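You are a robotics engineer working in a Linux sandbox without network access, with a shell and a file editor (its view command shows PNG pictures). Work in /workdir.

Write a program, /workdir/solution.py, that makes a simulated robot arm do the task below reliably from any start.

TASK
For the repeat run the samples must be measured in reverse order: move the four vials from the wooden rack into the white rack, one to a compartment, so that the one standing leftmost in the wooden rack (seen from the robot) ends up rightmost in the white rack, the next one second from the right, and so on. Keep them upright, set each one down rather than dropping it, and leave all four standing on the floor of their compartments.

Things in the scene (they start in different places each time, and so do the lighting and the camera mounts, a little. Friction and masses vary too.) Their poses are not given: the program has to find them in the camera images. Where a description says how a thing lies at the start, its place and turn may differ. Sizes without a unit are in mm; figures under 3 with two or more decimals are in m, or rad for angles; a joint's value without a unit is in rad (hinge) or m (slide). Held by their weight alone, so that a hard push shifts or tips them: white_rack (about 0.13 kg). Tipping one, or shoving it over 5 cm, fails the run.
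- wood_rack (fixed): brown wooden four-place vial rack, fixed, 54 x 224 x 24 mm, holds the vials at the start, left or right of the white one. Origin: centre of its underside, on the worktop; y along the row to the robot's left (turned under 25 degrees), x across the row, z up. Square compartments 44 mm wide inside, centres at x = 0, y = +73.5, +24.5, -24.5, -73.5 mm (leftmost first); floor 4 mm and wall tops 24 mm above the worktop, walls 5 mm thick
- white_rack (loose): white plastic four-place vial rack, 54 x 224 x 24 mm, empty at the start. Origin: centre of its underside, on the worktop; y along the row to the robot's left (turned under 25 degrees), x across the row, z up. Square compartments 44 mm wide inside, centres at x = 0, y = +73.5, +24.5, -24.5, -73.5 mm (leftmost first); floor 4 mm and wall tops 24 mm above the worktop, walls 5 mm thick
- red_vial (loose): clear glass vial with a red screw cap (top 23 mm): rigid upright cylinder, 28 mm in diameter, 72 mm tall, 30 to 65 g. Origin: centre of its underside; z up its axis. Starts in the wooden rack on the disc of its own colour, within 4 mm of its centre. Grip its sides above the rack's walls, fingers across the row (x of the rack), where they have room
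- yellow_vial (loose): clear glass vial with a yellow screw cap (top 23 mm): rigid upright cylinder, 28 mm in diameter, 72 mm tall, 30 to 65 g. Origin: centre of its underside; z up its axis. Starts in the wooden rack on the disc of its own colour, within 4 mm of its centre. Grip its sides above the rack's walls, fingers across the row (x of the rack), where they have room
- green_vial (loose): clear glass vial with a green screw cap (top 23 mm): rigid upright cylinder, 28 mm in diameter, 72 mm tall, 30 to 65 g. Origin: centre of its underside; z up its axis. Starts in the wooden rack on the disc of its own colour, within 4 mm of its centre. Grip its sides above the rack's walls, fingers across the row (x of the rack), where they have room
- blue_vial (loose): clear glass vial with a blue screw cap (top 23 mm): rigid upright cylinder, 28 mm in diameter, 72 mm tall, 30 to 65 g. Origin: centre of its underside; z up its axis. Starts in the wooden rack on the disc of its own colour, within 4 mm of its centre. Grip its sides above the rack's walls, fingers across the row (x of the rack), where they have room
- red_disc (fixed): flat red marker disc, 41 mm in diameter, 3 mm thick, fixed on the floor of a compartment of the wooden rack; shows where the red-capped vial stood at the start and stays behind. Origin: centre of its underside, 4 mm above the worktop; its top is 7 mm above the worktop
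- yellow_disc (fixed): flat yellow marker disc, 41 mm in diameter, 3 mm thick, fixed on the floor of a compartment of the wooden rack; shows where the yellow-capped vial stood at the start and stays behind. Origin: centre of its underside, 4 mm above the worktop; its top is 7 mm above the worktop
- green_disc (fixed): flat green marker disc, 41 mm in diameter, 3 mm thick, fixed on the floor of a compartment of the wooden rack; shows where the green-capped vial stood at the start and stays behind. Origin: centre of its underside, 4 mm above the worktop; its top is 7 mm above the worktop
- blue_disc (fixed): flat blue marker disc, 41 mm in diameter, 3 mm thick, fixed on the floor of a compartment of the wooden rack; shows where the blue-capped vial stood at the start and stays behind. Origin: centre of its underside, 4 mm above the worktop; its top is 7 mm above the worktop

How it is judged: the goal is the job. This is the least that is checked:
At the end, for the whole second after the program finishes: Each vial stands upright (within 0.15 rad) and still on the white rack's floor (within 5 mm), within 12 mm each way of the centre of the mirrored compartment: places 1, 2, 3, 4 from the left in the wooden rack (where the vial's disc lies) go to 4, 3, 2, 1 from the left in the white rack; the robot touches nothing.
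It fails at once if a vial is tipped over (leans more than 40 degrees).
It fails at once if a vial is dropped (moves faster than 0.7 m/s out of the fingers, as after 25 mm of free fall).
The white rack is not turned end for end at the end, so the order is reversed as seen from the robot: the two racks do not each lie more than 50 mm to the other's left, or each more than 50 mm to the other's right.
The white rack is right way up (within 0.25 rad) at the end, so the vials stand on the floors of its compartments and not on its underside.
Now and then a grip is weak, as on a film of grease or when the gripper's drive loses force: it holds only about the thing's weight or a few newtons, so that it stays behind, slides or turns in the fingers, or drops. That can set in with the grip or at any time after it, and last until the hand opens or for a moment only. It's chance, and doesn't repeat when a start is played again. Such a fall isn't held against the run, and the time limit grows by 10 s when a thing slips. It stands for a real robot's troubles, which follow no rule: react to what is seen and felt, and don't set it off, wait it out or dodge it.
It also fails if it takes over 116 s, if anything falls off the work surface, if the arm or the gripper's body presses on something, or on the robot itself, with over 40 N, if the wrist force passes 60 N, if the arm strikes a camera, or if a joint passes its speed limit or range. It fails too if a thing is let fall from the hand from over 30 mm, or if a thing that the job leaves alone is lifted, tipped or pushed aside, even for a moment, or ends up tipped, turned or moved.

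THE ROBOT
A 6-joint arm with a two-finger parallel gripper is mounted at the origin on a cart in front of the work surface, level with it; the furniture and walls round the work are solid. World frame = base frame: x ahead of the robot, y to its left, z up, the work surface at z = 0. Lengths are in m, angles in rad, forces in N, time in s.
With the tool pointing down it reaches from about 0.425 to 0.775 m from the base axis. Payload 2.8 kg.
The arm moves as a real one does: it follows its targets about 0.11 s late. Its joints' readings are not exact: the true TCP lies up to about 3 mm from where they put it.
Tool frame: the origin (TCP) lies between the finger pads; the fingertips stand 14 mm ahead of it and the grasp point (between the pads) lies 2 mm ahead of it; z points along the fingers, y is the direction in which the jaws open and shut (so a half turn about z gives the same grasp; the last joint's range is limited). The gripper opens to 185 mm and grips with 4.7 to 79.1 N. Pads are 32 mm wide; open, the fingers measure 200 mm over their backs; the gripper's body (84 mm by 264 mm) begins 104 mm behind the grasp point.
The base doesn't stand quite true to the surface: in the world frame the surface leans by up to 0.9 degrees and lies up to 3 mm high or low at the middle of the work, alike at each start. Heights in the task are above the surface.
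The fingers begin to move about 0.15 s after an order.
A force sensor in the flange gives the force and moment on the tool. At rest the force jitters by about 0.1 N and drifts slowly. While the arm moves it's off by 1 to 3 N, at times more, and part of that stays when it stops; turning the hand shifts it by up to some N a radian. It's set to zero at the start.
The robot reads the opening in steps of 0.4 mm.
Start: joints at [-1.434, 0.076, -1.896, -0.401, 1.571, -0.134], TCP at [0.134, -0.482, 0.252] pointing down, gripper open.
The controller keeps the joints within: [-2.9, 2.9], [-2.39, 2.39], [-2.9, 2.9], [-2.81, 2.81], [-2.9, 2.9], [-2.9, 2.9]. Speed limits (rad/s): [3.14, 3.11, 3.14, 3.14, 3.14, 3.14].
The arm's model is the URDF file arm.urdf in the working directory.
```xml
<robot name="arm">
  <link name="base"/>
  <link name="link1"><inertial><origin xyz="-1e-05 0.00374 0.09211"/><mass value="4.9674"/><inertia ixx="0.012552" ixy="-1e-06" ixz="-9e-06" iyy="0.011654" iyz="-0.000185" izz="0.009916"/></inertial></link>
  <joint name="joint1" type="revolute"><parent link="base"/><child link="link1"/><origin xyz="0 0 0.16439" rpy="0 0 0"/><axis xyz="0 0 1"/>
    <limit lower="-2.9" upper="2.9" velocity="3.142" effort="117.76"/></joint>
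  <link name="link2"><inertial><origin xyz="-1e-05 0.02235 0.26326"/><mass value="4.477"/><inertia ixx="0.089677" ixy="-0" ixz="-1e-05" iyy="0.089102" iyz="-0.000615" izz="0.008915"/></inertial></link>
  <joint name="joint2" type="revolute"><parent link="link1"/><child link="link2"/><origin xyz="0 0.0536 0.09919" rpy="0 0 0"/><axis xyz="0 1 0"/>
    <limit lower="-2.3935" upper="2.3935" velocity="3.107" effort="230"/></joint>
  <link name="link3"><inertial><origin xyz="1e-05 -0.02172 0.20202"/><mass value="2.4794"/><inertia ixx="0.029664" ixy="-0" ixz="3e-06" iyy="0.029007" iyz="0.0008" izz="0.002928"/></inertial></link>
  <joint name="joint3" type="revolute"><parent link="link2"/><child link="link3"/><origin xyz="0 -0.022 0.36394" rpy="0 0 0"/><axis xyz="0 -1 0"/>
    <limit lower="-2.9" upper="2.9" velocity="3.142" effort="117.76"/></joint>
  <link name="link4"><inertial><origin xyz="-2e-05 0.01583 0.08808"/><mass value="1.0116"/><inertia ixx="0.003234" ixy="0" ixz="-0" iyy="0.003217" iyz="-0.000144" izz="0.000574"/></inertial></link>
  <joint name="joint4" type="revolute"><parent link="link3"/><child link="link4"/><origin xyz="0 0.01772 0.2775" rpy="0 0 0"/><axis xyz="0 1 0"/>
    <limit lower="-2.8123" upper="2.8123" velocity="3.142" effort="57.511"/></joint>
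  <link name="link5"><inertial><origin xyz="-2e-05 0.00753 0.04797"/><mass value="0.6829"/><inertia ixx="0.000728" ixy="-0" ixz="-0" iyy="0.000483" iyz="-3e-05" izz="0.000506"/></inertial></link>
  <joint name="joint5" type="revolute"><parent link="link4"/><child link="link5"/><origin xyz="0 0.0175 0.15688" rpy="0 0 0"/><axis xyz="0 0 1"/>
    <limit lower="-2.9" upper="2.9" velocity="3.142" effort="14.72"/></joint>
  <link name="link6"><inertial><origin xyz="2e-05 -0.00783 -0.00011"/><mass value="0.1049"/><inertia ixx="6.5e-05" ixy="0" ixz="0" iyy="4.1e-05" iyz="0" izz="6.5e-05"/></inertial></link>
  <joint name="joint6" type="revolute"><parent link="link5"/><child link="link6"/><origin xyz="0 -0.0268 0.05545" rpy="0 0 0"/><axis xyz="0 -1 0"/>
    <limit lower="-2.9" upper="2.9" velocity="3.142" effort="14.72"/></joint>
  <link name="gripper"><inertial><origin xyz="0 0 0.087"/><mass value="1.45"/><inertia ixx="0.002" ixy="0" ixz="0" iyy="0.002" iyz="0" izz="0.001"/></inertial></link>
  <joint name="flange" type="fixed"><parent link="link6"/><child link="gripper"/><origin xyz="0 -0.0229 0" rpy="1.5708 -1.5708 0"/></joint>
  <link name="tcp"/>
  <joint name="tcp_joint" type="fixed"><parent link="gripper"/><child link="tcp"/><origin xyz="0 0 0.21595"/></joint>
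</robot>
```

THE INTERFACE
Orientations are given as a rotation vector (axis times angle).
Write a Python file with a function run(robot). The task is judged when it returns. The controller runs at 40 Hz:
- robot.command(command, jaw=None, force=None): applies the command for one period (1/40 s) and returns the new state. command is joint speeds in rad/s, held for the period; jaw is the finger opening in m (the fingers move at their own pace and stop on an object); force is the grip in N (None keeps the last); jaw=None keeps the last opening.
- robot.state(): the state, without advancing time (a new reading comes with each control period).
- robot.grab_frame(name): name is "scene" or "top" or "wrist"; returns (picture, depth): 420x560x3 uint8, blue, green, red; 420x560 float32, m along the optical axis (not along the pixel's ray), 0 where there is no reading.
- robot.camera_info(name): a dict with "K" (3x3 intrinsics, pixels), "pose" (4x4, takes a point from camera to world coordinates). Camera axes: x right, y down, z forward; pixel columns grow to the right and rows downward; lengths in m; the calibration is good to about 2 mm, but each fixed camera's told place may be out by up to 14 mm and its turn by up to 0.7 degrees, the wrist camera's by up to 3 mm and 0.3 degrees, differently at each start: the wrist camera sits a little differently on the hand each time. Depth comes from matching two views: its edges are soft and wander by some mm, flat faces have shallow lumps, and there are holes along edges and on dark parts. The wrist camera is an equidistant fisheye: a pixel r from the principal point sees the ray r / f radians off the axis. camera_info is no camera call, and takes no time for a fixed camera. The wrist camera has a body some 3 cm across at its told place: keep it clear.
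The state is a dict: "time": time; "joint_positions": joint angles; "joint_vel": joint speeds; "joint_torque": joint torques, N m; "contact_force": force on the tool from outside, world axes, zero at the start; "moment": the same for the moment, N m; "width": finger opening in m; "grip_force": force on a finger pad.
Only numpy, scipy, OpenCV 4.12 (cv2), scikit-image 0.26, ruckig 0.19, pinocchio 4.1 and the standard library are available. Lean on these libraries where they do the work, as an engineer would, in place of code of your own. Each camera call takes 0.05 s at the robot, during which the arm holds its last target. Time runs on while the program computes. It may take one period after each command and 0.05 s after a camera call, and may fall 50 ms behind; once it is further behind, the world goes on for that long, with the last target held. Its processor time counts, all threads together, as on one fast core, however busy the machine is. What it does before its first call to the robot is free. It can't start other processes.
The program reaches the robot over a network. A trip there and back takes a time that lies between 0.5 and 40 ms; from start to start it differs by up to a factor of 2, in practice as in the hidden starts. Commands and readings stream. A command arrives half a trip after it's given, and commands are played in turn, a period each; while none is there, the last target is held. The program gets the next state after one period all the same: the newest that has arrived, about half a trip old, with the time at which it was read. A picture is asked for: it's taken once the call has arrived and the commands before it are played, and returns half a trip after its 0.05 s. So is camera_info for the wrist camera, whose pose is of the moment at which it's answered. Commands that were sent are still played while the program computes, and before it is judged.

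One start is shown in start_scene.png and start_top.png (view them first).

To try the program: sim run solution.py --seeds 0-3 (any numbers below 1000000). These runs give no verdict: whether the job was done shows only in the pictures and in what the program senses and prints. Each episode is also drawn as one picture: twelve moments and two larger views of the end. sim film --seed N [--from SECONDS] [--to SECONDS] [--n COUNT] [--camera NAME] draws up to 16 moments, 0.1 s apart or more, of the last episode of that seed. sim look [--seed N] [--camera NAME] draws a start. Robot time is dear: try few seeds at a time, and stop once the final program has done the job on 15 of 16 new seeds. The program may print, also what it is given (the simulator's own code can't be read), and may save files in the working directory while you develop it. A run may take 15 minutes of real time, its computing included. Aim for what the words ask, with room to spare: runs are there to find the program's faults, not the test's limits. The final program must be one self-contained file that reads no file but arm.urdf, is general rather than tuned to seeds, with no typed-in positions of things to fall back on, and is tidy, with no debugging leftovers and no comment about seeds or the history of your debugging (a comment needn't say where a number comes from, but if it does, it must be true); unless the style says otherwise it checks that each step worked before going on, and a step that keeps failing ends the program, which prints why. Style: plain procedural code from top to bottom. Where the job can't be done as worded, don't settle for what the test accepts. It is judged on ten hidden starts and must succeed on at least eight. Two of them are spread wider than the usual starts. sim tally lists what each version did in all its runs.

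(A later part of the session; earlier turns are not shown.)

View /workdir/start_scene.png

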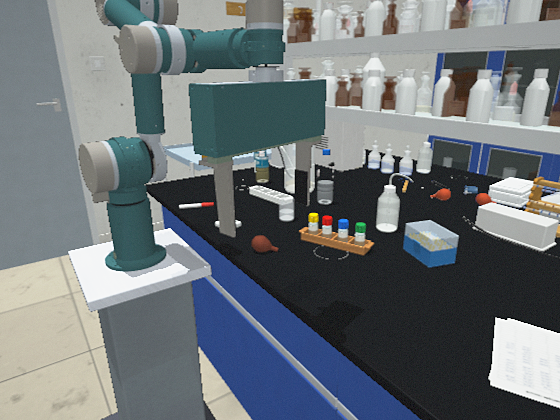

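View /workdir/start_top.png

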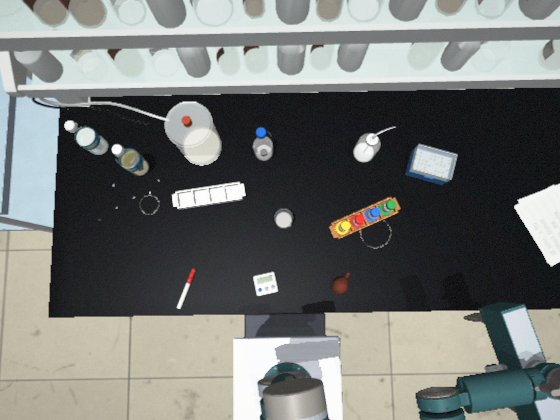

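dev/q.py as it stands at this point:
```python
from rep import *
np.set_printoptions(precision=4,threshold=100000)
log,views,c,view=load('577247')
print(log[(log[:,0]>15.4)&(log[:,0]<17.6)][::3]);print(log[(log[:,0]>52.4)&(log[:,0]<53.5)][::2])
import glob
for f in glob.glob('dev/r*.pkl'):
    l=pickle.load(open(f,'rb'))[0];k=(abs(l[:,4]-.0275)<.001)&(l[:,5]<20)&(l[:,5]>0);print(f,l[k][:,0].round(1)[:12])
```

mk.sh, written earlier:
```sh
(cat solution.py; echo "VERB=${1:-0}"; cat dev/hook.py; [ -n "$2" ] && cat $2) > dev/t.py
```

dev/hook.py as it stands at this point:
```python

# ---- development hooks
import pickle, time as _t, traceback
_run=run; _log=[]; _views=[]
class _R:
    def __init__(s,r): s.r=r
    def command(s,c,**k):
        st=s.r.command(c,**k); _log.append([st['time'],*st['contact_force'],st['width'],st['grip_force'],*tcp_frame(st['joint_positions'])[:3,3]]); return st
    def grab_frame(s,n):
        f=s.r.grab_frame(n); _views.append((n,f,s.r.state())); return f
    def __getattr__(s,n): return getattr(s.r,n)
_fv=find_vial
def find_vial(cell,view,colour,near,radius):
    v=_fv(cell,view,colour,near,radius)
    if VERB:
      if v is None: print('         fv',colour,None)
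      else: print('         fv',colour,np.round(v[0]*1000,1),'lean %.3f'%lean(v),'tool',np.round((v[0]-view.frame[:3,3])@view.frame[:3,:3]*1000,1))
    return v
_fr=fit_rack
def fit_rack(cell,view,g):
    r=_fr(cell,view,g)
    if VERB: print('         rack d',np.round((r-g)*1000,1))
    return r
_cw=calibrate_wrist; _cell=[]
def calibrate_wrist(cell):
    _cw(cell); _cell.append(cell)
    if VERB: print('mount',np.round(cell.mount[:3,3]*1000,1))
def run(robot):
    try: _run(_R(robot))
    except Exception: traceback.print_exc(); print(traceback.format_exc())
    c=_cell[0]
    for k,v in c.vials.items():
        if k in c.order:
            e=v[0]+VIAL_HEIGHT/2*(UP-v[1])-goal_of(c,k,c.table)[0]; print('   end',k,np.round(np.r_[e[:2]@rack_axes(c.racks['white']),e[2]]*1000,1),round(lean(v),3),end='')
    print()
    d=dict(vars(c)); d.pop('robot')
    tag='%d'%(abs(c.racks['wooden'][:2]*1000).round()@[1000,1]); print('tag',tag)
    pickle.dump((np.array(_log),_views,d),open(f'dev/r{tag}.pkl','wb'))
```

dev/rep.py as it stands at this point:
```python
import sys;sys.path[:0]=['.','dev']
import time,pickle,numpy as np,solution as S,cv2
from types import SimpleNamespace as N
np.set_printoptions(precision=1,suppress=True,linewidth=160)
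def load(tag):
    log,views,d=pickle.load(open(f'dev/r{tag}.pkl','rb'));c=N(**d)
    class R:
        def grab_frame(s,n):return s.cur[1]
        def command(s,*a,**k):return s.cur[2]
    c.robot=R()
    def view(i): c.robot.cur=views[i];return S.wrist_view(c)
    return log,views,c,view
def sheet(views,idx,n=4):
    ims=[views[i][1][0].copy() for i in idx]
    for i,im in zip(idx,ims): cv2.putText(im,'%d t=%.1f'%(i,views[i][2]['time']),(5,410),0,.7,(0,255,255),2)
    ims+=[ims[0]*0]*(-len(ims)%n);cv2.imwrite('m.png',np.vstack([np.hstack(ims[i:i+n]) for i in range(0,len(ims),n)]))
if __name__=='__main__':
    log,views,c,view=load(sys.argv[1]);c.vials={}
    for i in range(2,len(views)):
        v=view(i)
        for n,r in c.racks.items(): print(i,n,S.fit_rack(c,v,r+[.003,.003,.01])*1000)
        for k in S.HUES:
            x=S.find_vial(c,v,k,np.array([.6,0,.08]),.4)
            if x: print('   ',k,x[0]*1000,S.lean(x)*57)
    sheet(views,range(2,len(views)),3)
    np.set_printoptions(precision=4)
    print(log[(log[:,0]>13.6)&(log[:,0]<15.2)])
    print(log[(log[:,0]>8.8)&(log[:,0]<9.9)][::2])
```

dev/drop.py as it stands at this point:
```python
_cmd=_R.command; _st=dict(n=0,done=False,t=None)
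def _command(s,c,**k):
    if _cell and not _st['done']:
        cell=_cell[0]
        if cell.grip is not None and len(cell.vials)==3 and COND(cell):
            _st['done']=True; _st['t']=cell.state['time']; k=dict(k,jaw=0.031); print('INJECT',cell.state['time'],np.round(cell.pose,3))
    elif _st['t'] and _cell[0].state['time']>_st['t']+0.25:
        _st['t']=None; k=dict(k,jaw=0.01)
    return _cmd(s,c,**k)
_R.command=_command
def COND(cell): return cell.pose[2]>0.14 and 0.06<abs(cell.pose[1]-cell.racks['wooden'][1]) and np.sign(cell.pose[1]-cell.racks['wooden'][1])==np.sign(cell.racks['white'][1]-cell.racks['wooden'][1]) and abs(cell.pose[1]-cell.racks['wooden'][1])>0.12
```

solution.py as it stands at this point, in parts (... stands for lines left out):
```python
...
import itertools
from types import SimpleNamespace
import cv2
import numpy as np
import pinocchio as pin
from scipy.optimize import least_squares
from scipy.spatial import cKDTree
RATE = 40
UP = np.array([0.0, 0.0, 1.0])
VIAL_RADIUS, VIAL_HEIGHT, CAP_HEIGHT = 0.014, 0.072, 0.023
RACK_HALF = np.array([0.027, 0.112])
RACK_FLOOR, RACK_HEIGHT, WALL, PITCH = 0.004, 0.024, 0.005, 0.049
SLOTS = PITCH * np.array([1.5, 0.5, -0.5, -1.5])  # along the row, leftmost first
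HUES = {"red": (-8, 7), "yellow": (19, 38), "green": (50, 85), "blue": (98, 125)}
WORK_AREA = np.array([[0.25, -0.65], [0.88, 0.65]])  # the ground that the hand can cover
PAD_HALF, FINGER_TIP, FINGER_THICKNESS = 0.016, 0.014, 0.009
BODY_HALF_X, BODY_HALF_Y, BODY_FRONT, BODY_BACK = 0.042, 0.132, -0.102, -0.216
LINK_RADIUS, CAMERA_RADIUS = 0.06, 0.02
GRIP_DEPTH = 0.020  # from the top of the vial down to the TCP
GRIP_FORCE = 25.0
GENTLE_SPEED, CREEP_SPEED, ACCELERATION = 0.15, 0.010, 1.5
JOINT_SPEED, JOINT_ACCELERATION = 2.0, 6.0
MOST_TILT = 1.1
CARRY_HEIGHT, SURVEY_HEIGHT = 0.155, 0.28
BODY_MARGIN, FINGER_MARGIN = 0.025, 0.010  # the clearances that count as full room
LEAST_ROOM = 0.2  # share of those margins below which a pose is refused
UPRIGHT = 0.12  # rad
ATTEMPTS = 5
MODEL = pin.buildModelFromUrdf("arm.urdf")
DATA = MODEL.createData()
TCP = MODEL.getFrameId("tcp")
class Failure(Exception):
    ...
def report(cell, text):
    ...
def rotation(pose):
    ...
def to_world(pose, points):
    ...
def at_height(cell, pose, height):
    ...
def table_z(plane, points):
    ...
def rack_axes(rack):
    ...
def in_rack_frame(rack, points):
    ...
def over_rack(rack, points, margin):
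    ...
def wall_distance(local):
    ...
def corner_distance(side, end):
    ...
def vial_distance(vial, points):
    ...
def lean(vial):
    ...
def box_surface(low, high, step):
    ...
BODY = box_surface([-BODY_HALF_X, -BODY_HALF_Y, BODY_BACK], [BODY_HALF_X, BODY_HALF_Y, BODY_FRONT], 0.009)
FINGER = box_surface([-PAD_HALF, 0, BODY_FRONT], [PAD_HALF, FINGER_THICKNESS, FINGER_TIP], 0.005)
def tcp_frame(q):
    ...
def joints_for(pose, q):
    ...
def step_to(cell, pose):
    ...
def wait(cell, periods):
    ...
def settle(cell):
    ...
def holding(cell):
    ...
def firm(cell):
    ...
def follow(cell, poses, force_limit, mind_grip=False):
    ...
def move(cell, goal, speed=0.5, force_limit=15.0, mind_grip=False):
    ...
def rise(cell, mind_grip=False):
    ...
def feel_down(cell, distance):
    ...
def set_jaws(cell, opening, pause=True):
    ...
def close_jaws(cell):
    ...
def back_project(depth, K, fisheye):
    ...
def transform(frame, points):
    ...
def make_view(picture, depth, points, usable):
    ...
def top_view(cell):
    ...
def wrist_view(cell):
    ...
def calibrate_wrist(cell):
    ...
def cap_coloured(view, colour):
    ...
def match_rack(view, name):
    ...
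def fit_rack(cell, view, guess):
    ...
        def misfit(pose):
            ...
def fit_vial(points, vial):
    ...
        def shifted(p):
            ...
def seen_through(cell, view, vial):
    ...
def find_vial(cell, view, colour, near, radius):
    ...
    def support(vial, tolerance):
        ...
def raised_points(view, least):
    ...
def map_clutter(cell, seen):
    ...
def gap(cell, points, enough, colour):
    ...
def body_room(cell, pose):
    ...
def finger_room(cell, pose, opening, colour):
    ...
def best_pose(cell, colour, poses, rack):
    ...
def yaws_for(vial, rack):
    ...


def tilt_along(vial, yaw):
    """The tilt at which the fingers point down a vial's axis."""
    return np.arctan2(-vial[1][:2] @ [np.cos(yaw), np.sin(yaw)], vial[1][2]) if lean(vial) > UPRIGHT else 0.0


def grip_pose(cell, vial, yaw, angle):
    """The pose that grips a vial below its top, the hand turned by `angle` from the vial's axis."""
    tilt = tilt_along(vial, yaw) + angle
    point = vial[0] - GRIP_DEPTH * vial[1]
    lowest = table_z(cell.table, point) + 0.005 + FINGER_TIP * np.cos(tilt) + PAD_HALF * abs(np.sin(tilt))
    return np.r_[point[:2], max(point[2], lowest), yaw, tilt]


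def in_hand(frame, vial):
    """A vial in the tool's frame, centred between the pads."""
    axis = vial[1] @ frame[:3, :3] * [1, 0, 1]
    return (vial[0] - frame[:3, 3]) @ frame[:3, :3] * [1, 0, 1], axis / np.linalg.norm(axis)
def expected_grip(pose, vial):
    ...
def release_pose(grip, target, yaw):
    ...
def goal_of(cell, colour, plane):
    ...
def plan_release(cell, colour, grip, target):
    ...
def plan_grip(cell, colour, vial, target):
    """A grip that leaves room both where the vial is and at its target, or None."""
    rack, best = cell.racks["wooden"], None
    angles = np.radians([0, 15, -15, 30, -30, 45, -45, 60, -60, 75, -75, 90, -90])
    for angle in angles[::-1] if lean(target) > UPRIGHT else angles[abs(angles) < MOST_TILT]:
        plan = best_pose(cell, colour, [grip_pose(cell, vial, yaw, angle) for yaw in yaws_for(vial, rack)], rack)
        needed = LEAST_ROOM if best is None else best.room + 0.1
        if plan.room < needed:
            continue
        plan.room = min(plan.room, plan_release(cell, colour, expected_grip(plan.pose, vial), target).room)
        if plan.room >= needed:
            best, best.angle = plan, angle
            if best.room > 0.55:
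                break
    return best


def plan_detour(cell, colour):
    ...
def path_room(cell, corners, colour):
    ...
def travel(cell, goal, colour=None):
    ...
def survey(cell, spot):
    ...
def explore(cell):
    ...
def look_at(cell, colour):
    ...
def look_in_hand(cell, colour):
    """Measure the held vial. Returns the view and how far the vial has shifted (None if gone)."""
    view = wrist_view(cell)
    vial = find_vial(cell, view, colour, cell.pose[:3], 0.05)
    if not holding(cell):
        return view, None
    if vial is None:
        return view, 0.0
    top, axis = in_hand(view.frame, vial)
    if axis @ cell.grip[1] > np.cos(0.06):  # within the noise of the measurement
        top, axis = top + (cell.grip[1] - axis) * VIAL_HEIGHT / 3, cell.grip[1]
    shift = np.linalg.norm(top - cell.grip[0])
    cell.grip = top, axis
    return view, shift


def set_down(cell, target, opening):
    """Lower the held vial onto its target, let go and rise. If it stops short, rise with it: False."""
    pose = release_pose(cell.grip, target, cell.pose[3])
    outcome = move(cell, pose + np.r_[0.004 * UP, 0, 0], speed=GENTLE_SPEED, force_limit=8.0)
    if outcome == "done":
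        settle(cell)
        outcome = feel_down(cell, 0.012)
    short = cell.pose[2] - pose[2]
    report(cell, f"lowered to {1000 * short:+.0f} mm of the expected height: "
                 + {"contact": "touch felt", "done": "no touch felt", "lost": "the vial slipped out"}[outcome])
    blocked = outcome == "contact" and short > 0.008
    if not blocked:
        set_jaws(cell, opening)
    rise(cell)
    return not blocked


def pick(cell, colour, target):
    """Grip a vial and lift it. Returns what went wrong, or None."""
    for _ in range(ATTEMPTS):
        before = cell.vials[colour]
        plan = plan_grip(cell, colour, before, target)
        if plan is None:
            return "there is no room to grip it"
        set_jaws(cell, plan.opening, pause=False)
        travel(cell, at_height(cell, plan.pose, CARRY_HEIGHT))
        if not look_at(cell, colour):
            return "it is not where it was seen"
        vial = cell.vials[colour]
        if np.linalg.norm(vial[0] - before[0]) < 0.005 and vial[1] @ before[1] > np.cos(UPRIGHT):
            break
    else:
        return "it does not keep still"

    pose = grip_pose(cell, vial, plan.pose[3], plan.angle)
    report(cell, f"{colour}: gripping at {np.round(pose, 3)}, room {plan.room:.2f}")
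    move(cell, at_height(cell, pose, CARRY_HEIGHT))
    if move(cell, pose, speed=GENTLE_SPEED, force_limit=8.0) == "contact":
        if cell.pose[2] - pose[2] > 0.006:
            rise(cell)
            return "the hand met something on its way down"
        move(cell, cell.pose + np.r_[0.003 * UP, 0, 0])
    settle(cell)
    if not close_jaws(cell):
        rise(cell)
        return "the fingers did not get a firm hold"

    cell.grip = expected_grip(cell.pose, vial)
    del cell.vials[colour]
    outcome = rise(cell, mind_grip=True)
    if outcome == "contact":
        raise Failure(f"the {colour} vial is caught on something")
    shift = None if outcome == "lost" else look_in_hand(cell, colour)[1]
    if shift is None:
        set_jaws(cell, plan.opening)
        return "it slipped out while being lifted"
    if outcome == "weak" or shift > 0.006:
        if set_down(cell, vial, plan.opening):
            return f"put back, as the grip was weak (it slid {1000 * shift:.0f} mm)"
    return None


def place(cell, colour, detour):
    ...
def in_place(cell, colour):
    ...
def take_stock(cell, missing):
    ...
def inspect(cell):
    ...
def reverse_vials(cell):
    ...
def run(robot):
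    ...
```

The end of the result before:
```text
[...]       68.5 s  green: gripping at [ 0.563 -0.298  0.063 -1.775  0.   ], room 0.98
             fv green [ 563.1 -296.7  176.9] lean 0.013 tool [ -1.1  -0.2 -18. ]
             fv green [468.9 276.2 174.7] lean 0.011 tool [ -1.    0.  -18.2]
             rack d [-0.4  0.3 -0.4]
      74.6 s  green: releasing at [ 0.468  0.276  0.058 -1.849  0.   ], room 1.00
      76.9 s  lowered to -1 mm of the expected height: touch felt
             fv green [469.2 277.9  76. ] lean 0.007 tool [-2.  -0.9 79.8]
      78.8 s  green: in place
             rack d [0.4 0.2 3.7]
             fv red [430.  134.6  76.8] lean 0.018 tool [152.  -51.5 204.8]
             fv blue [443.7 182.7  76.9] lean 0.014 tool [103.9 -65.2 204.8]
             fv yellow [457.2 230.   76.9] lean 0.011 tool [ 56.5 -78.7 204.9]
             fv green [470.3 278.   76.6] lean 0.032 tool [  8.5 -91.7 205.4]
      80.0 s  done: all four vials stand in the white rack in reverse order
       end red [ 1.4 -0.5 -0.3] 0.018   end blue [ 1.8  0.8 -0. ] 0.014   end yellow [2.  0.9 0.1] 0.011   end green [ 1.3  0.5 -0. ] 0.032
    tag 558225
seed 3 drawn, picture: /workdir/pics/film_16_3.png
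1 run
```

```bash
cd /workdir; rm dev/r558225.pkl; python3 - <<'E'
h=open('dev/hook.py').read().replace("_views.append((n,f,s.r.state()))","_views.append((n,(f[0],f[1].astype('f2')),s.r.state()))").replace("_log),_views,d","_log),_views[:32],d");open('dev/hook.py','w').write(h)
r=open('dev/rep.py').read().replace("return s.cur[1]","return s.cur[1][0],s.cur[1][1].astype('f4')");open('dev/rep.py','w').write(r)
E
sed -i 's/>0.12$/>0.14/' dev/drop.py; sh dev/mk.sh 0 dev/drop.py; sim run dev/t.py --seeds 1,2,5,7 | grep -v "touch felt"
```

```text
seed 1: ran (25.37 s, 2.94 s of it while the program computed)
  peaks (forces smoothed over 0.04 s; joint_speed as a share of its limit): {'wrist_N': 3.03, 'joint_speed': 0.54}
  printed:
       3.4 s  wooden rack at [ 0.497 -0.2    0.355]
       6.1 s  white rack at [ 0.518  0.229 -0.076]
       6.1 s  vials from the left: yellow, red, blue, green
       8.8 s  yellow: gripping at [ 0.472 -0.132  0.061 -1.216  0.   ], room 1.00
      14.4 s  yellow: put back, as the grip was weak (it slid 1 mm)
      15.6 s  yellow: found at [ 0.475 -0.132  0.081], leaning 0.00 rad
      17.0 s  yellow: gripping at [ 0.473 -0.132  0.061 -1.216  0.   ], room 1.00
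    INJECT 20.9 [ 0.484 -0.058  0.156 -1.326  0.   ]
      21.4 s  yellow: it fell from the fingers
      23.0 s  yellow: found at [0.51  0.04  0.014], leaning 1.57 rad
      23.0 s  stopped: there is no room for the hand to move the yellow vial
       end red [   1.3 -384.7    5.8] 0.011   end green [  41.1 -569.2    6.8] 0.038   end blue [  22.5 -479.7    6.3] 0.018   end yellow [-24.1 -96.7 -26.6] 1.567
    tag 497200
seed 2: ran (92.83 s, 6.69 s of it while the program computed)
  peaks (forces smoothed over 0.04 s; joint_speed as a share of its limit): {'wrist_N': 25.86, 'joint_speed': 0.62}
  printed:
       3.8 s  white rack at [ 0.592 -0.202 -0.359]
       6.8 s  wooden rack at [ 0.479  0.278 -0.331]
       6.8 s  vials from the left: green, red, blue, yellow
       8.6 s  green: gripping at [ 0.504  0.348  0.056 -1.902  0.   ], room 1.00
    INJECT 13.2333 [ 0.526  0.136  0.153 -1.957  0.   ]
      13.8 s  green: it fell from the fingers
      15.4 s  green: found at [0.613 0.049 0.012], leaning 1.57 rad
      17.9 s  green: gripping at [ 0.593  0.047  0.018  0.133 -0.006], room 0.45
      23.2 s  green: put back, as the grip was weak (it slid 2 mm)
      27.2 s  green: found at [0.613 0.05  0.012], leaning 1.57 rad
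      30.1 s  green: gripping at [ 0.593  0.046  0.018  0.143 -0.007], room 0.43
      36.5 s  green: releasing at [ 0.62  -0.017  0.02  -1.571  0.   ], room 0.66
      41.5 s  green: moved to a clear spot
      43.0 s  green: gripping at [ 0.62  -0.017  0.025 -1.578 -0.777], room 0.50
      49.6 s  green: releasing at [ 0.566 -0.256  0.057 -1.54   0.785], room 1.00
      53.8 s  green: in place
      56.5 s  red: gripping at [ 0.489  0.303  0.056 -1.902  0.   ], room 1.00
      62.4 s  red: releasing at [ 0.585 -0.223  0.058 -2.457  0.   ], room 1.00
      66.5 s  red: in place
      68.9 s  blue: gripping at [ 0.474  0.255  0.056 -1.902  0.   ], room 1.00
      74.5 s  blue: releasing at [ 0.601 -0.177  0.057 -1.541  0.   ], room 1.00
      78.6 s  blue: in place
      80.8 s  yellow: gripping at [ 0.456  0.212  0.057 -1.902  0.   ], room 1.00
      85.9 s  yellow: releasing at [ 0.618 -0.131  0.056 -1.802  0.   ], room 1.00
      90.0 s  yellow: in place
      91.3 s  done: all four vials stand in the white rack in reverse order
       end green [ 1.9 -0.1  0.1] 0.015   end red [ 1.7 -0.2  0.2] 0.05   end blue [ 1.9  0.4 -0. ] 0.018   end yellow [ 2.1 -0.  -0.1] 0.015
    tag 479278
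seed 5: ran (91.68 s, 5.19 s of it while the program computed)
  peaks (forces smoothed over 0.04 s; joint_speed as a share of its limit): {'wrist_N': 9.51, 'joint_speed': 0.63}
  printed:
       3.5 s  wooden rack at [ 0.552 -0.237 -0.181]
       6.7 s  white rack at [ 0.526  0.323 -0.37 ]
       6.7 s  vials from the left: green, blue, yellow, red
      10.0 s  green: gripping at [ 0.563 -0.162  0.058 -1.752  0.   ], room 1.00
    INJECT 13.9417 [ 0.553 -0.096  0.153 -1.782  0.   ]
      14.5 s  green: it fell from the fingers
      16.1 s  green: found at [ 0.606 -0.076  0.013], leaning 1.55 rad
      21.2 s  green: gripping at [ 0.595 -0.062  0.017  2.429 -0.005], room 0.46
      27.1 s  green: releasing at [ 0.619 -0.057  0.018  1.506  0.   ], room 0.59
      32.2 s  green: moved to a clear spot
      36.7 s  green: gripping at [ 0.62  -0.056  0.023 -1.608 -0.525], room 0.49
      45.4 s  green: releasing at [ 0.5    0.267  0.053 -1.416  1.047], room 1.00
      49.4 s  green: in place
      52.7 s  blue: gripping at [ 0.554 -0.208  0.058 -1.752  0.   ], room 1.00
      58.5 s  blue: releasing at [ 0.518  0.301  0.053 -1.941  0.   ], room 1.00
      62.5 s  blue: in place
      65.2 s  yellow: gripping at [ 0.548 -0.261  0.059 -1.621  0.   ], room 1.00
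      71.3 s  yellow: releasing at [ 0.535  0.346  0.052 -1.942  0.   ], room 1.00
      75.4 s  yellow: in place
      78.4 s  red: gripping at [ 0.538 -0.305  0.059 -1.752  0.   ], room 1.00
      84.8 s  red: releasing at [ 0.552  0.392  0.052 -1.943  0.   ], room 1.00
      88.9 s  red: in place
      90.1 s  done: all four vials stand in the white rack in reverse order
       end green [0.3 1.6 0.3] 0.015   end blue [ 1.6 -0.3  0.5] 0.017   end yellow [1.9 1.1 0.3] 0.019   end red [0.4 1.1 0.5] 0.01
    tag 552237
seed 7: ran (89.3 s, 4.7 s of it while the program computed)
  peaks (forces smoothed over 0.04 s; joint_speed as a share of its limit): {'wrist_N': 13.03, 'joint_speed': 0.63}
  printed:
       3.3 s  wooden rack at [ 0.52  -0.275 -0.226]
       6.7 s  white rack at [0.502 0.341 0.259]
       6.7 s  vials from the left: yellow, blue, red, green
      10.2 s  yellow: gripping at [ 0.536 -0.204  0.06  -1.796  0.   ], room 1.00
    INJECT 14.3 [ 0.533 -0.132  0.154 -1.683  0.   ]
      14.8 s  yellow: it fell from the fingers
      16.4 s  yellow: found at [ 0.43  -0.024  0.012], leaning 1.59 rad
      18.7 s  yellow: gripping at [ 0.45  -0.029  0.018 -0.172  0.   ], room 0.50
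      25.0 s  yellow: releasing at [ 0.464 -0.105  0.018 -1.826  0.   ], room 0.50
      29.9 s  yellow: moved to a clear spot
      33.8 s  yellow: gripping at [ 0.466 -0.104  0.025  1.311 -0.799], room 0.49
      40.0 s  yellow: releasing at [0.52  0.255 0.054 1.552 0.785], room 1.00
      44.2 s  yellow: in place
      46.6 s  blue: gripping at [ 0.525 -0.254  0.061  1.345  0.   ], room 1.00
      52.6 s  blue: releasing at [0.509 0.315 0.055 1.826 0.   ], room 1.00
      56.8 s  blue: in place
      59.5 s  red: gripping at [ 0.514 -0.298  0.061  1.345  0.   ], room 1.00
      65.9 s  red: releasing at [0.496 0.363 0.054 1.828 0.   ], room 1.00
      70.1 s  red: in place
      73.2 s  green: gripping at [ 0.503 -0.349  0.061  1.345  0.   ], room 1.00
      79.9 s  green: releasing at [0.484 0.41  0.054 1.825 0.   ], room 1.00
      84.1 s  green: in place
      87.8 s  done: all four vials stand in the white rack in reverse order
       end yellow [-0.3  0.1 -0.8] 0.021   end blue [ 2.6 -0.3 -0.5] 0.033   end red [ 1.5  1.1 -0.3] 0.029   end green [ 2.1  1.3 -0.1] 0.031
    tag 520275
seed 1 drawn, picture: /workdir/pics/film_20_1.png
seed 2 drawn, picture: /workdir/pics/film_20_2.png
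seed 5 drawn, picture: /workdir/pics/film_20_5.png
seed 7 drawn, picture: /workdir/pics/film_20_7.png
4 run
```

```bash
cd /workdir; cat > dev/q.py <<'E'
from rep import *
np.set_printoptions(precision=4,threshold=100000)
log,views,c,view=load('497200');sheet(views,[len(views)-2,len(views)-1],2)
log,views,c,view=load('479278')
i=np.linalg.norm(log[:,1:4],axis=1).argmax();print(log[i-24:i+30:2])
E
python3 dev/q.py
```

View /workdir/m.png

View /workdir/pics/film_20_2.png

```text
[[ 22.3     -0.2146   1.6132   0.6175   0.028    1.9874   0.5956   0.0473   0.0137]
 [ 22.35    -0.3822   1.416    0.4335   0.028    1.9875   0.5957   0.0473   0.0132]
 [ 22.4     -1.2122   1.1179   6.2587   0.028    4.1793   0.5961   0.0473   0.013 ]
 [ 22.45    -1.08     1.3674   7.847    0.028    4.4071   0.5964   0.0472   0.013 ]
 [ 22.5     -1.1475   0.9604   7.3106   0.028    3.8384   0.5965   0.0472   0.013 ]
 [ 22.55    -1.662    8.8017   7.9801   0.0298   3.8523   0.5965   0.0476   0.013 ]
 [ 22.6     -1.6663   8.1551   8.929    0.0369   4.4142   0.5965   0.0479   0.0131]
 [ 22.65    -1.5125   5.7712   7.9567   0.0437   3.962    0.5966   0.0481   0.0131]
 [ 22.7     -7.0966  12.6974  15.3985   0.0465   7.6798   0.5966   0.0486   0.0131]
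 [ 22.75   -12.3569  12.5831  19.7231   0.0472   9.7466   0.5965   0.0491   0.0131]
 [ 22.8    -12.9766  11.3343  19.9452   0.0476   9.8432   0.5965   0.0492   0.0131]
 [ 22.85   -12.9955  11.6089  19.9952   0.0479   9.9184   0.5965   0.0493   0.0131]
 [ 22.9    -13.3048  11.7096  20.2203   0.0479   9.9722   0.5965   0.0493   0.0131]
 [ 22.95   -12.9579  11.9193  20.2784   0.0479   9.9924   0.5965   0.0493   0.0131]
 [ 23.      -6.7013  10.1803  10.0227   0.0479   5.0822   0.5965   0.0493   0.0131]
 [ 23.05    -0.8985   2.6335   0.3712   0.0479   0.0959   0.596    0.0485   0.0132]
 [ 23.1     -0.8561   2.2551  -0.2526   0.0479   0.       0.5953   0.0484   0.0136]
 [ 23.15    -0.2517   1.4788   1.5694   0.0479   0.       0.5955   0.0484   0.0145]
 [ 23.2     -0.3896   1.7608  -0.0469   0.0479   0.       0.5954   0.0484   0.0144]
 [ 23.25    -0.3705   1.6235   0.1597   0.0479   0.       0.5954   0.0483   0.0143]
 [ 23.3     -0.4838   1.5204   0.0508   0.0479   0.       0.5953   0.0483   0.014 ]
 [ 23.35    -0.3768   1.4691   0.2051   0.0479   0.       0.5954   0.0483   0.0139]
 [ 23.4     -0.3786   2.0316   0.3046   0.0479   0.       0.5954   0.0483   0.0139]
 [ 23.45    -0.5428   1.4188   0.2424   0.0479   0.       0.5954   0.0482   0.0139]
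 [ 23.5     -0.8359   1.3014   0.4412   0.0479   0.       0.5955   0.048    0.0139]
 [ 23.55    -0.0749   1.3035   0.0558   0.0479   0.       0.5955   0.0477   0.0143]
 [ 23.6     -0.3994   1.3063  -0.532    0.0479   0.       0.595    0.0476   0.0154]]
```

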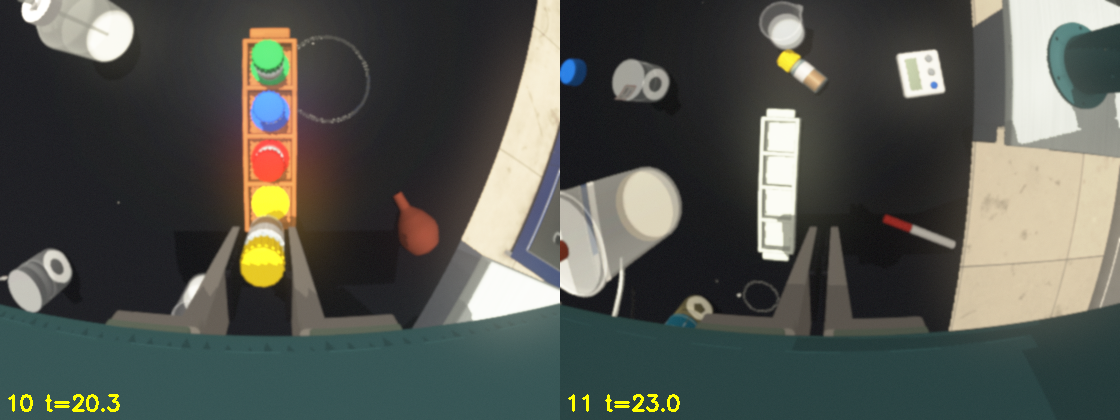

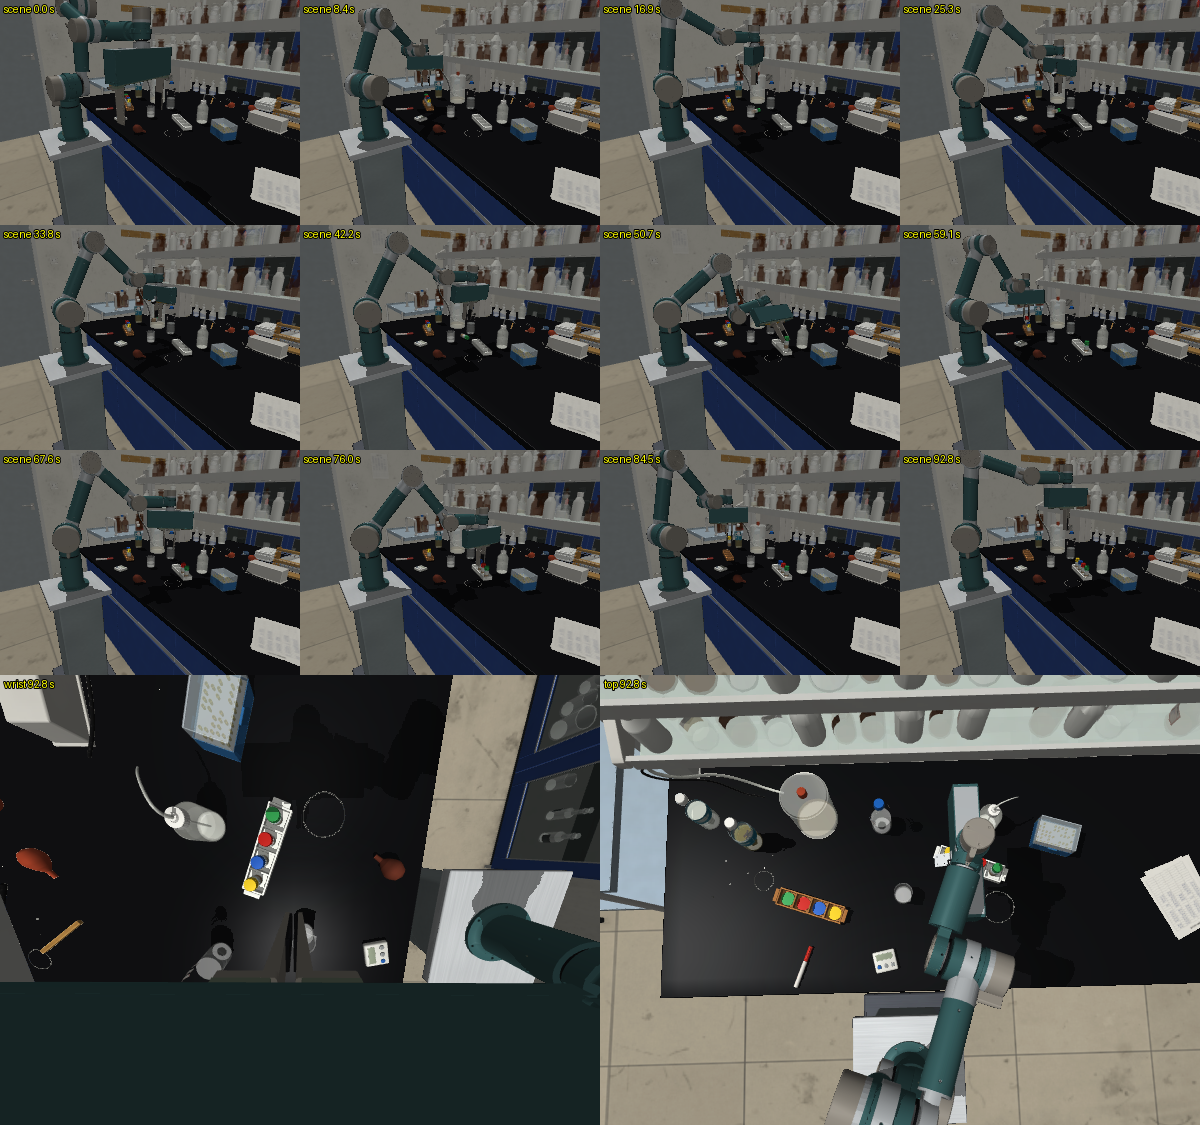

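```bash
cd /workdir; python3 - <<'E'
s=open('solution.py').read()
def rep(a,b):
    global s
    assert s.count(a)==1,a
    s=s.replace(a,b)
rep('''def grip_pose(cell, vial, yaw, angle):
    """The pose that grips a vial below its top, the hand turned by `angle` from the vial's axis."""
    tilt = tilt_along(vial, yaw) + angle
    point = vial[0] - GRIP_DEPTH * vial[1]
    lowest = table_z(cell.table, point) + 0.005 + FINGER_TIP * np.cos(tilt) + PAD_HALF * abs(np.sin(tilt))
    return np.r_[point[:2], max(point[2], lowest), yaw, tilt]
''','''def tip_height(cell, pose):
    """Height of the fingers' lowest corner above the worktop."""
    return pose[2] - table_z(cell.table, pose) - FINGER_TIP * np.cos(pose[4]) - PAD_HALF * abs(np.sin(pose[4]))


def grip_pose(cell, vial, yaw, angle, depth):
    """The pose that grips a vial `depth` from its top, the hand turned by `angle` from its axis."""
    pose = np.r_[vial[0] - depth * vial[1], yaw, tilt_along(vial, yaw) + angle]
    pose[2] += max(0, 0.005 - tip_height(cell, pose))
    return pose
''')
rep('''    for angle in angles[::-1] if lean(target) > UPRIGHT else angles[abs(angles) < MOST_TILT]:
        plan = best_pose(cell, colour, [grip_pose(cell, vial, yaw, angle) for yaw in yaws_for(vial, rack)], rack)
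''','''    if lean(target) > UPRIGHT:  # a vial that is only to be laid elsewhere may be taken anywhere along its length
        grips = itertools.product(angles[::-1], (VIAL_HEIGHT / 2, GRIP_DEPTH, VIAL_HEIGHT - GRIP_DEPTH))
    else:
        grips = itertools.product(angles[abs(angles) < MOST_TILT], (GRIP_DEPTH,))
    for angle, depth in grips:
        plan = best_pose(cell, colour, [grip_pose(cell, vial, yaw, angle, depth) for yaw in yaws_for(vial, rack)], rack)
''')
rep("best, best.angle = plan, angle\n","best = plan\n            best.angle, best.depth = angle, depth\n")
rep("plan.pose[3], plan.angle)","plan.pose[3], plan.angle, plan.depth)")
rep("find_vial(cell, view, colour, cell.pose[:3], 0.05)","find_vial(cell, view, colour, to_world(cell.pose, cell.grip[0]), 0.06)")
rep("feel_down(cell, 0.012)","feel_down(cell, min(0.012, tip_height(cell, cell.pose) - 0.003))")
rep('''    if not blocked:
        set_jaws(cell, opening)
''','''    if not blocked:
        if outcome == "contact":
            move(cell, cell.pose + np.r_[0.001 * UP, 0, 0])  # ease the pressure before letting go
        set_jaws(cell, opening)
''')
open('solution.py','w').write(s)
E
cat > dev/q.py <<'E'
from rep import *
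np.set_printoptions(precision=4)
log,views,c,view=load('497200');t=time.time();T=S.plan_detour(c,'yellow');print(T,S.plan_grip(c,'yellow',c.vials['yellow'],T),time.time()-t)
E
OMP_NUM_THREADS=1 python3 dev/q.py
head -n -1 dev/drop.py | sed 's/len(cell.vials)==3/len(cell.vials)==3 and sum(in_place(cell,k) for k in cell.vials)==1/' > dev/drop2.py
cp dev/drop2.py dev/drop3.py
echo "def COND(cell): return cell.pose[2]>0.14 and np.linalg.norm(cell.pose[:2]-goal_of(cell,cell.order[1],cell.table)[0][:2])<0.035" >> dev/drop2.py
echo "def COND(cell): return cell.pose[2]>0.14 and np.linalg.norm(cell.pose[:2]-cell.racks['wooden'][:2]-rack_axes(cell.racks['wooden'])@[0,SLOTS[1]])>0.008" >> dev/drop3.py
sed -i 's/jaw=0.031/jaw=0.030/; s/+0.25/+0.15/' dev/drop2.py dev/drop3.py
sh dev/mk.sh 0 dev/drop2.py; sim run dev/t.py --seeds 10,11 | grep -v "touch felt";sh dev/mk.sh 0 dev/drop3.py; sim run dev/t.py --seeds 12,8 | grep -v "touch felt"
```

```text
(array([ 0.62  , -0.036 ,  0.0154]), array([-0., -1., -0.])) namespace(score=np.float64(0.3050390189008743), room=np.float64(0.4022988975176093), pose=array([ 0.4828,  0.0627,  0.0196,  2.4454, -0.0039]), opening=0.038, angle=np.float64(-1.5707963267948966), depth=0.036) 0.4051480293273926
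seed 10: ran (56.2 s, 3.56 s of it while the program computed)
  peaks (forces smoothed over 0.04 s; joint_speed as a share of its limit): {'wrist_N': 9.32, 'joint_speed': 0.51}
  printed:
       3.3 s  white rack at [ 0.532 -0.296  0.27 ]
       6.4 s  wooden rack at [ 0.513  0.264 -0.285]
       6.4 s  vials from the left: blue, yellow, red, green
       8.1 s  blue: gripping at [ 0.533  0.337  0.056 -1.856  0.   ], room 1.00
      14.6 s  blue: releasing at [ 0.551 -0.365  0.059 -1.3    0.   ], room 1.00
      18.9 s  blue: in place
      21.8 s  yellow: gripping at [ 0.517  0.288  0.056 -1.856  0.   ], room 1.00
    INJECT 27.2083 [ 0.537 -0.284  0.156 -1.333  0.   ]
      27.6 s  yellow: it fell from the fingers
      29.3 s  yellow: found at [ 0.543 -0.32   0.078], leaning 0.05 rad
      31.7 s  red: gripping at [ 0.506  0.242  0.056 -1.856  0.   ], room 1.00
      37.4 s  red: releasing at [ 0.525 -0.27   0.058 -1.303  0.   ], room 1.00
      41.6 s  red: in place
      43.9 s  green: gripping at [ 0.491  0.192  0.056 -1.856  0.   ], room 1.00
      49.3 s  green: releasing at [ 0.512 -0.224  0.057 -1.306  0.   ], room 1.00
      53.5 s  green: in place
      54.7 s  done: all four vials stand in the white rack in reverse order
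       end blue [ 1.7 -3.   1. ] 0.013   end yellow [1.5 1.4 0.8] 0.021   end red [ 1.5 -2.2  0.6] 0.01   end green [ 1.3 -1.6  0.8] 0.01
    tag 513264
seed 11: ran (37.08 s, 5.92 s of it while the program computed)
  peaks (forces smoothed over 0.04 s; joint_speed as a share of its limit): {'wrist_N': 11.47, 'joint_speed': 0.63}
  printed:
       3.0 s  white rack at [ 0.434 -0.265 -0.302]
       5.9 s  wooden rack at [ 0.558  0.218 -0.384]
       5.9 s  vials from the left: blue, red, green, yellow
      10.9 s  blue: gripping at [0.588 0.285 0.056 0.925 0.524], room 0.67
      17.2 s  blue: releasing at [ 0.413 -0.335  0.058  1.268  0.524], room 1.00
      21.4 s  blue: in place
      24.2 s  red: gripping at [0.567 0.242 0.056 0.794 0.   ], room 1.00
    INJECT 29.425 [ 0.437 -0.255  0.155  1.237  0.   ]
      29.9 s  red: it fell from the fingers
      33.4 s  red: found at [ 0.45  -0.331  0.051], leaning 1.11 rad
      33.4 s  stopped: there is no room for the hand to move the red vial
       end yellow [-33.2 349.6   0.5] 0.023   end green [-30.2 446.7   0. ] 0.01   end blue [ 1.6 -3.2  1.4] 0.01   end red [ 11.3 -11.   -5.9] 1.11
    tag 558218
seed 10 drawn, picture: /workdir/pics/film_22_10.png
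seed 11 drawn, picture: /workdir/pics/film_22_11.png
2 run
seed 12: ran (40.48 s, 3.47 s of it while the program computed)
  peaks (forces smoothed over 0.04 s; joint_speed as a share of its limit): {'wrist_N': 16.46, 'joint_speed': 0.49}
  printed:
       3.5 s  wooden rack at [ 0.51 -0.2  -0.26]
       6.2 s  white rack at [ 0.438  0.162 -0.31 ]
       6.2 s  vials from the left: red, yellow, green, blue
       8.8 s  red: gripping at [ 0.531 -0.129  0.063 -1.831  0.   ], room 1.00
      13.6 s  red: releasing at [ 0.416  0.089  0.06  -1.881  0.   ], room 1.00
      17.9 s  red: in place
      19.4 s  yellow: gripping at [ 0.518 -0.174  0.063 -1.831  0.   ], room 1.00
    INJECT 23.0917 [ 0.516 -0.167  0.16  -1.832  0.   ]
      23.5 s  yellow: it fell from the fingers
      25.2 s  yellow: found at [ 0.562 -0.042  0.018], leaning 1.59 rad
      26.9 s  yellow: gripping at [ 0.566 -0.026  0.031 -1.889 -0.787], room 0.45
      34.0 s  yellow: releasing at [ 0.437  0.156  0.057 -1.883  0.785], room 1.00
      38.4 s  yellow: in place
      38.4 s  stopped: there is no room for the hand to move the green vial
       end green [ 181.9 -374.9   -1.6] 3.13   end blue [ 183.7 -471.5    5.9] 0.012   end red [ 2.4 -3.2  0.4] 0.032   end yellow [ 1.1  0.5 -2.4] 0.019
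    tag 510200
seed 8: ran (63.01 s, 4.14 s of it while the program computed)
  peaks (forces smoothed over 0.04 s; joint_speed as a share of its limit): {'wrist_N': 8.38, 'joint_speed': 0.6}
  printed:
       3.7 s  white rack at [ 0.56  -0.188 -0.106]
       6.2 s  wooden rack at [0.486 0.178 0.222]
       6.2 s  vials from the left: red, yellow, green, blue
       7.8 s  red: gripping at [ 0.468  0.249  0.057 -1.349  0.   ], room 1.00
      13.7 s  red: releasing at [ 0.554 -0.26   0.059 -2.07   0.   ], room 1.00
      17.9 s  red: in place
      20.2 s  yellow: gripping at [ 0.481  0.201  0.058 -1.349  0.   ], room 1.00
    INJECT 24.0083 [ 0.483  0.192  0.154 -1.347  0.   ]
      24.4 s  yellow: it fell from the fingers
      26.2 s  yellow: found at [0.389 0.151 0.013], leaning 1.57 rad
      28.2 s  yellow: gripping at [ 0.374  0.164  0.024 -1.285 -0.523], room 0.49
      34.5 s  yellow: releasing at [ 0.56  -0.198  0.057 -1.643  1.047], room 1.00
      38.8 s  yellow: in place
      40.7 s  green: gripping at [ 0.49   0.154  0.058 -1.349  0.   ], room 0.98
      45.7 s  green: releasing at [ 0.563 -0.161  0.058 -1.694  0.   ], room 1.00
      49.9 s  green: in place
      51.3 s  blue: gripping at [ 0.505  0.105  0.059 -1.349  0.   ], room 1.00
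      56.1 s  blue: releasing at [ 0.568 -0.113  0.058 -1.678  0.   ], room 1.00
      60.3 s  blue: in place
      61.5 s  done: all four vials stand in the white rack in reverse order
       end red [ 1.8 -1.2  0.5] 0.016   end yellow [2.1 0.1 0.5] 0.01   end green [ 0.7 -0.3  0.4] 0.034   end blue [ 1.  -0.7  0.6] 0.019
    tag 486178
seed 8 drawn, picture: /workdir/pics/film_24_8.png
seed 12 drawn, picture: /workdir/pics/film_24_12.png
2 run
```

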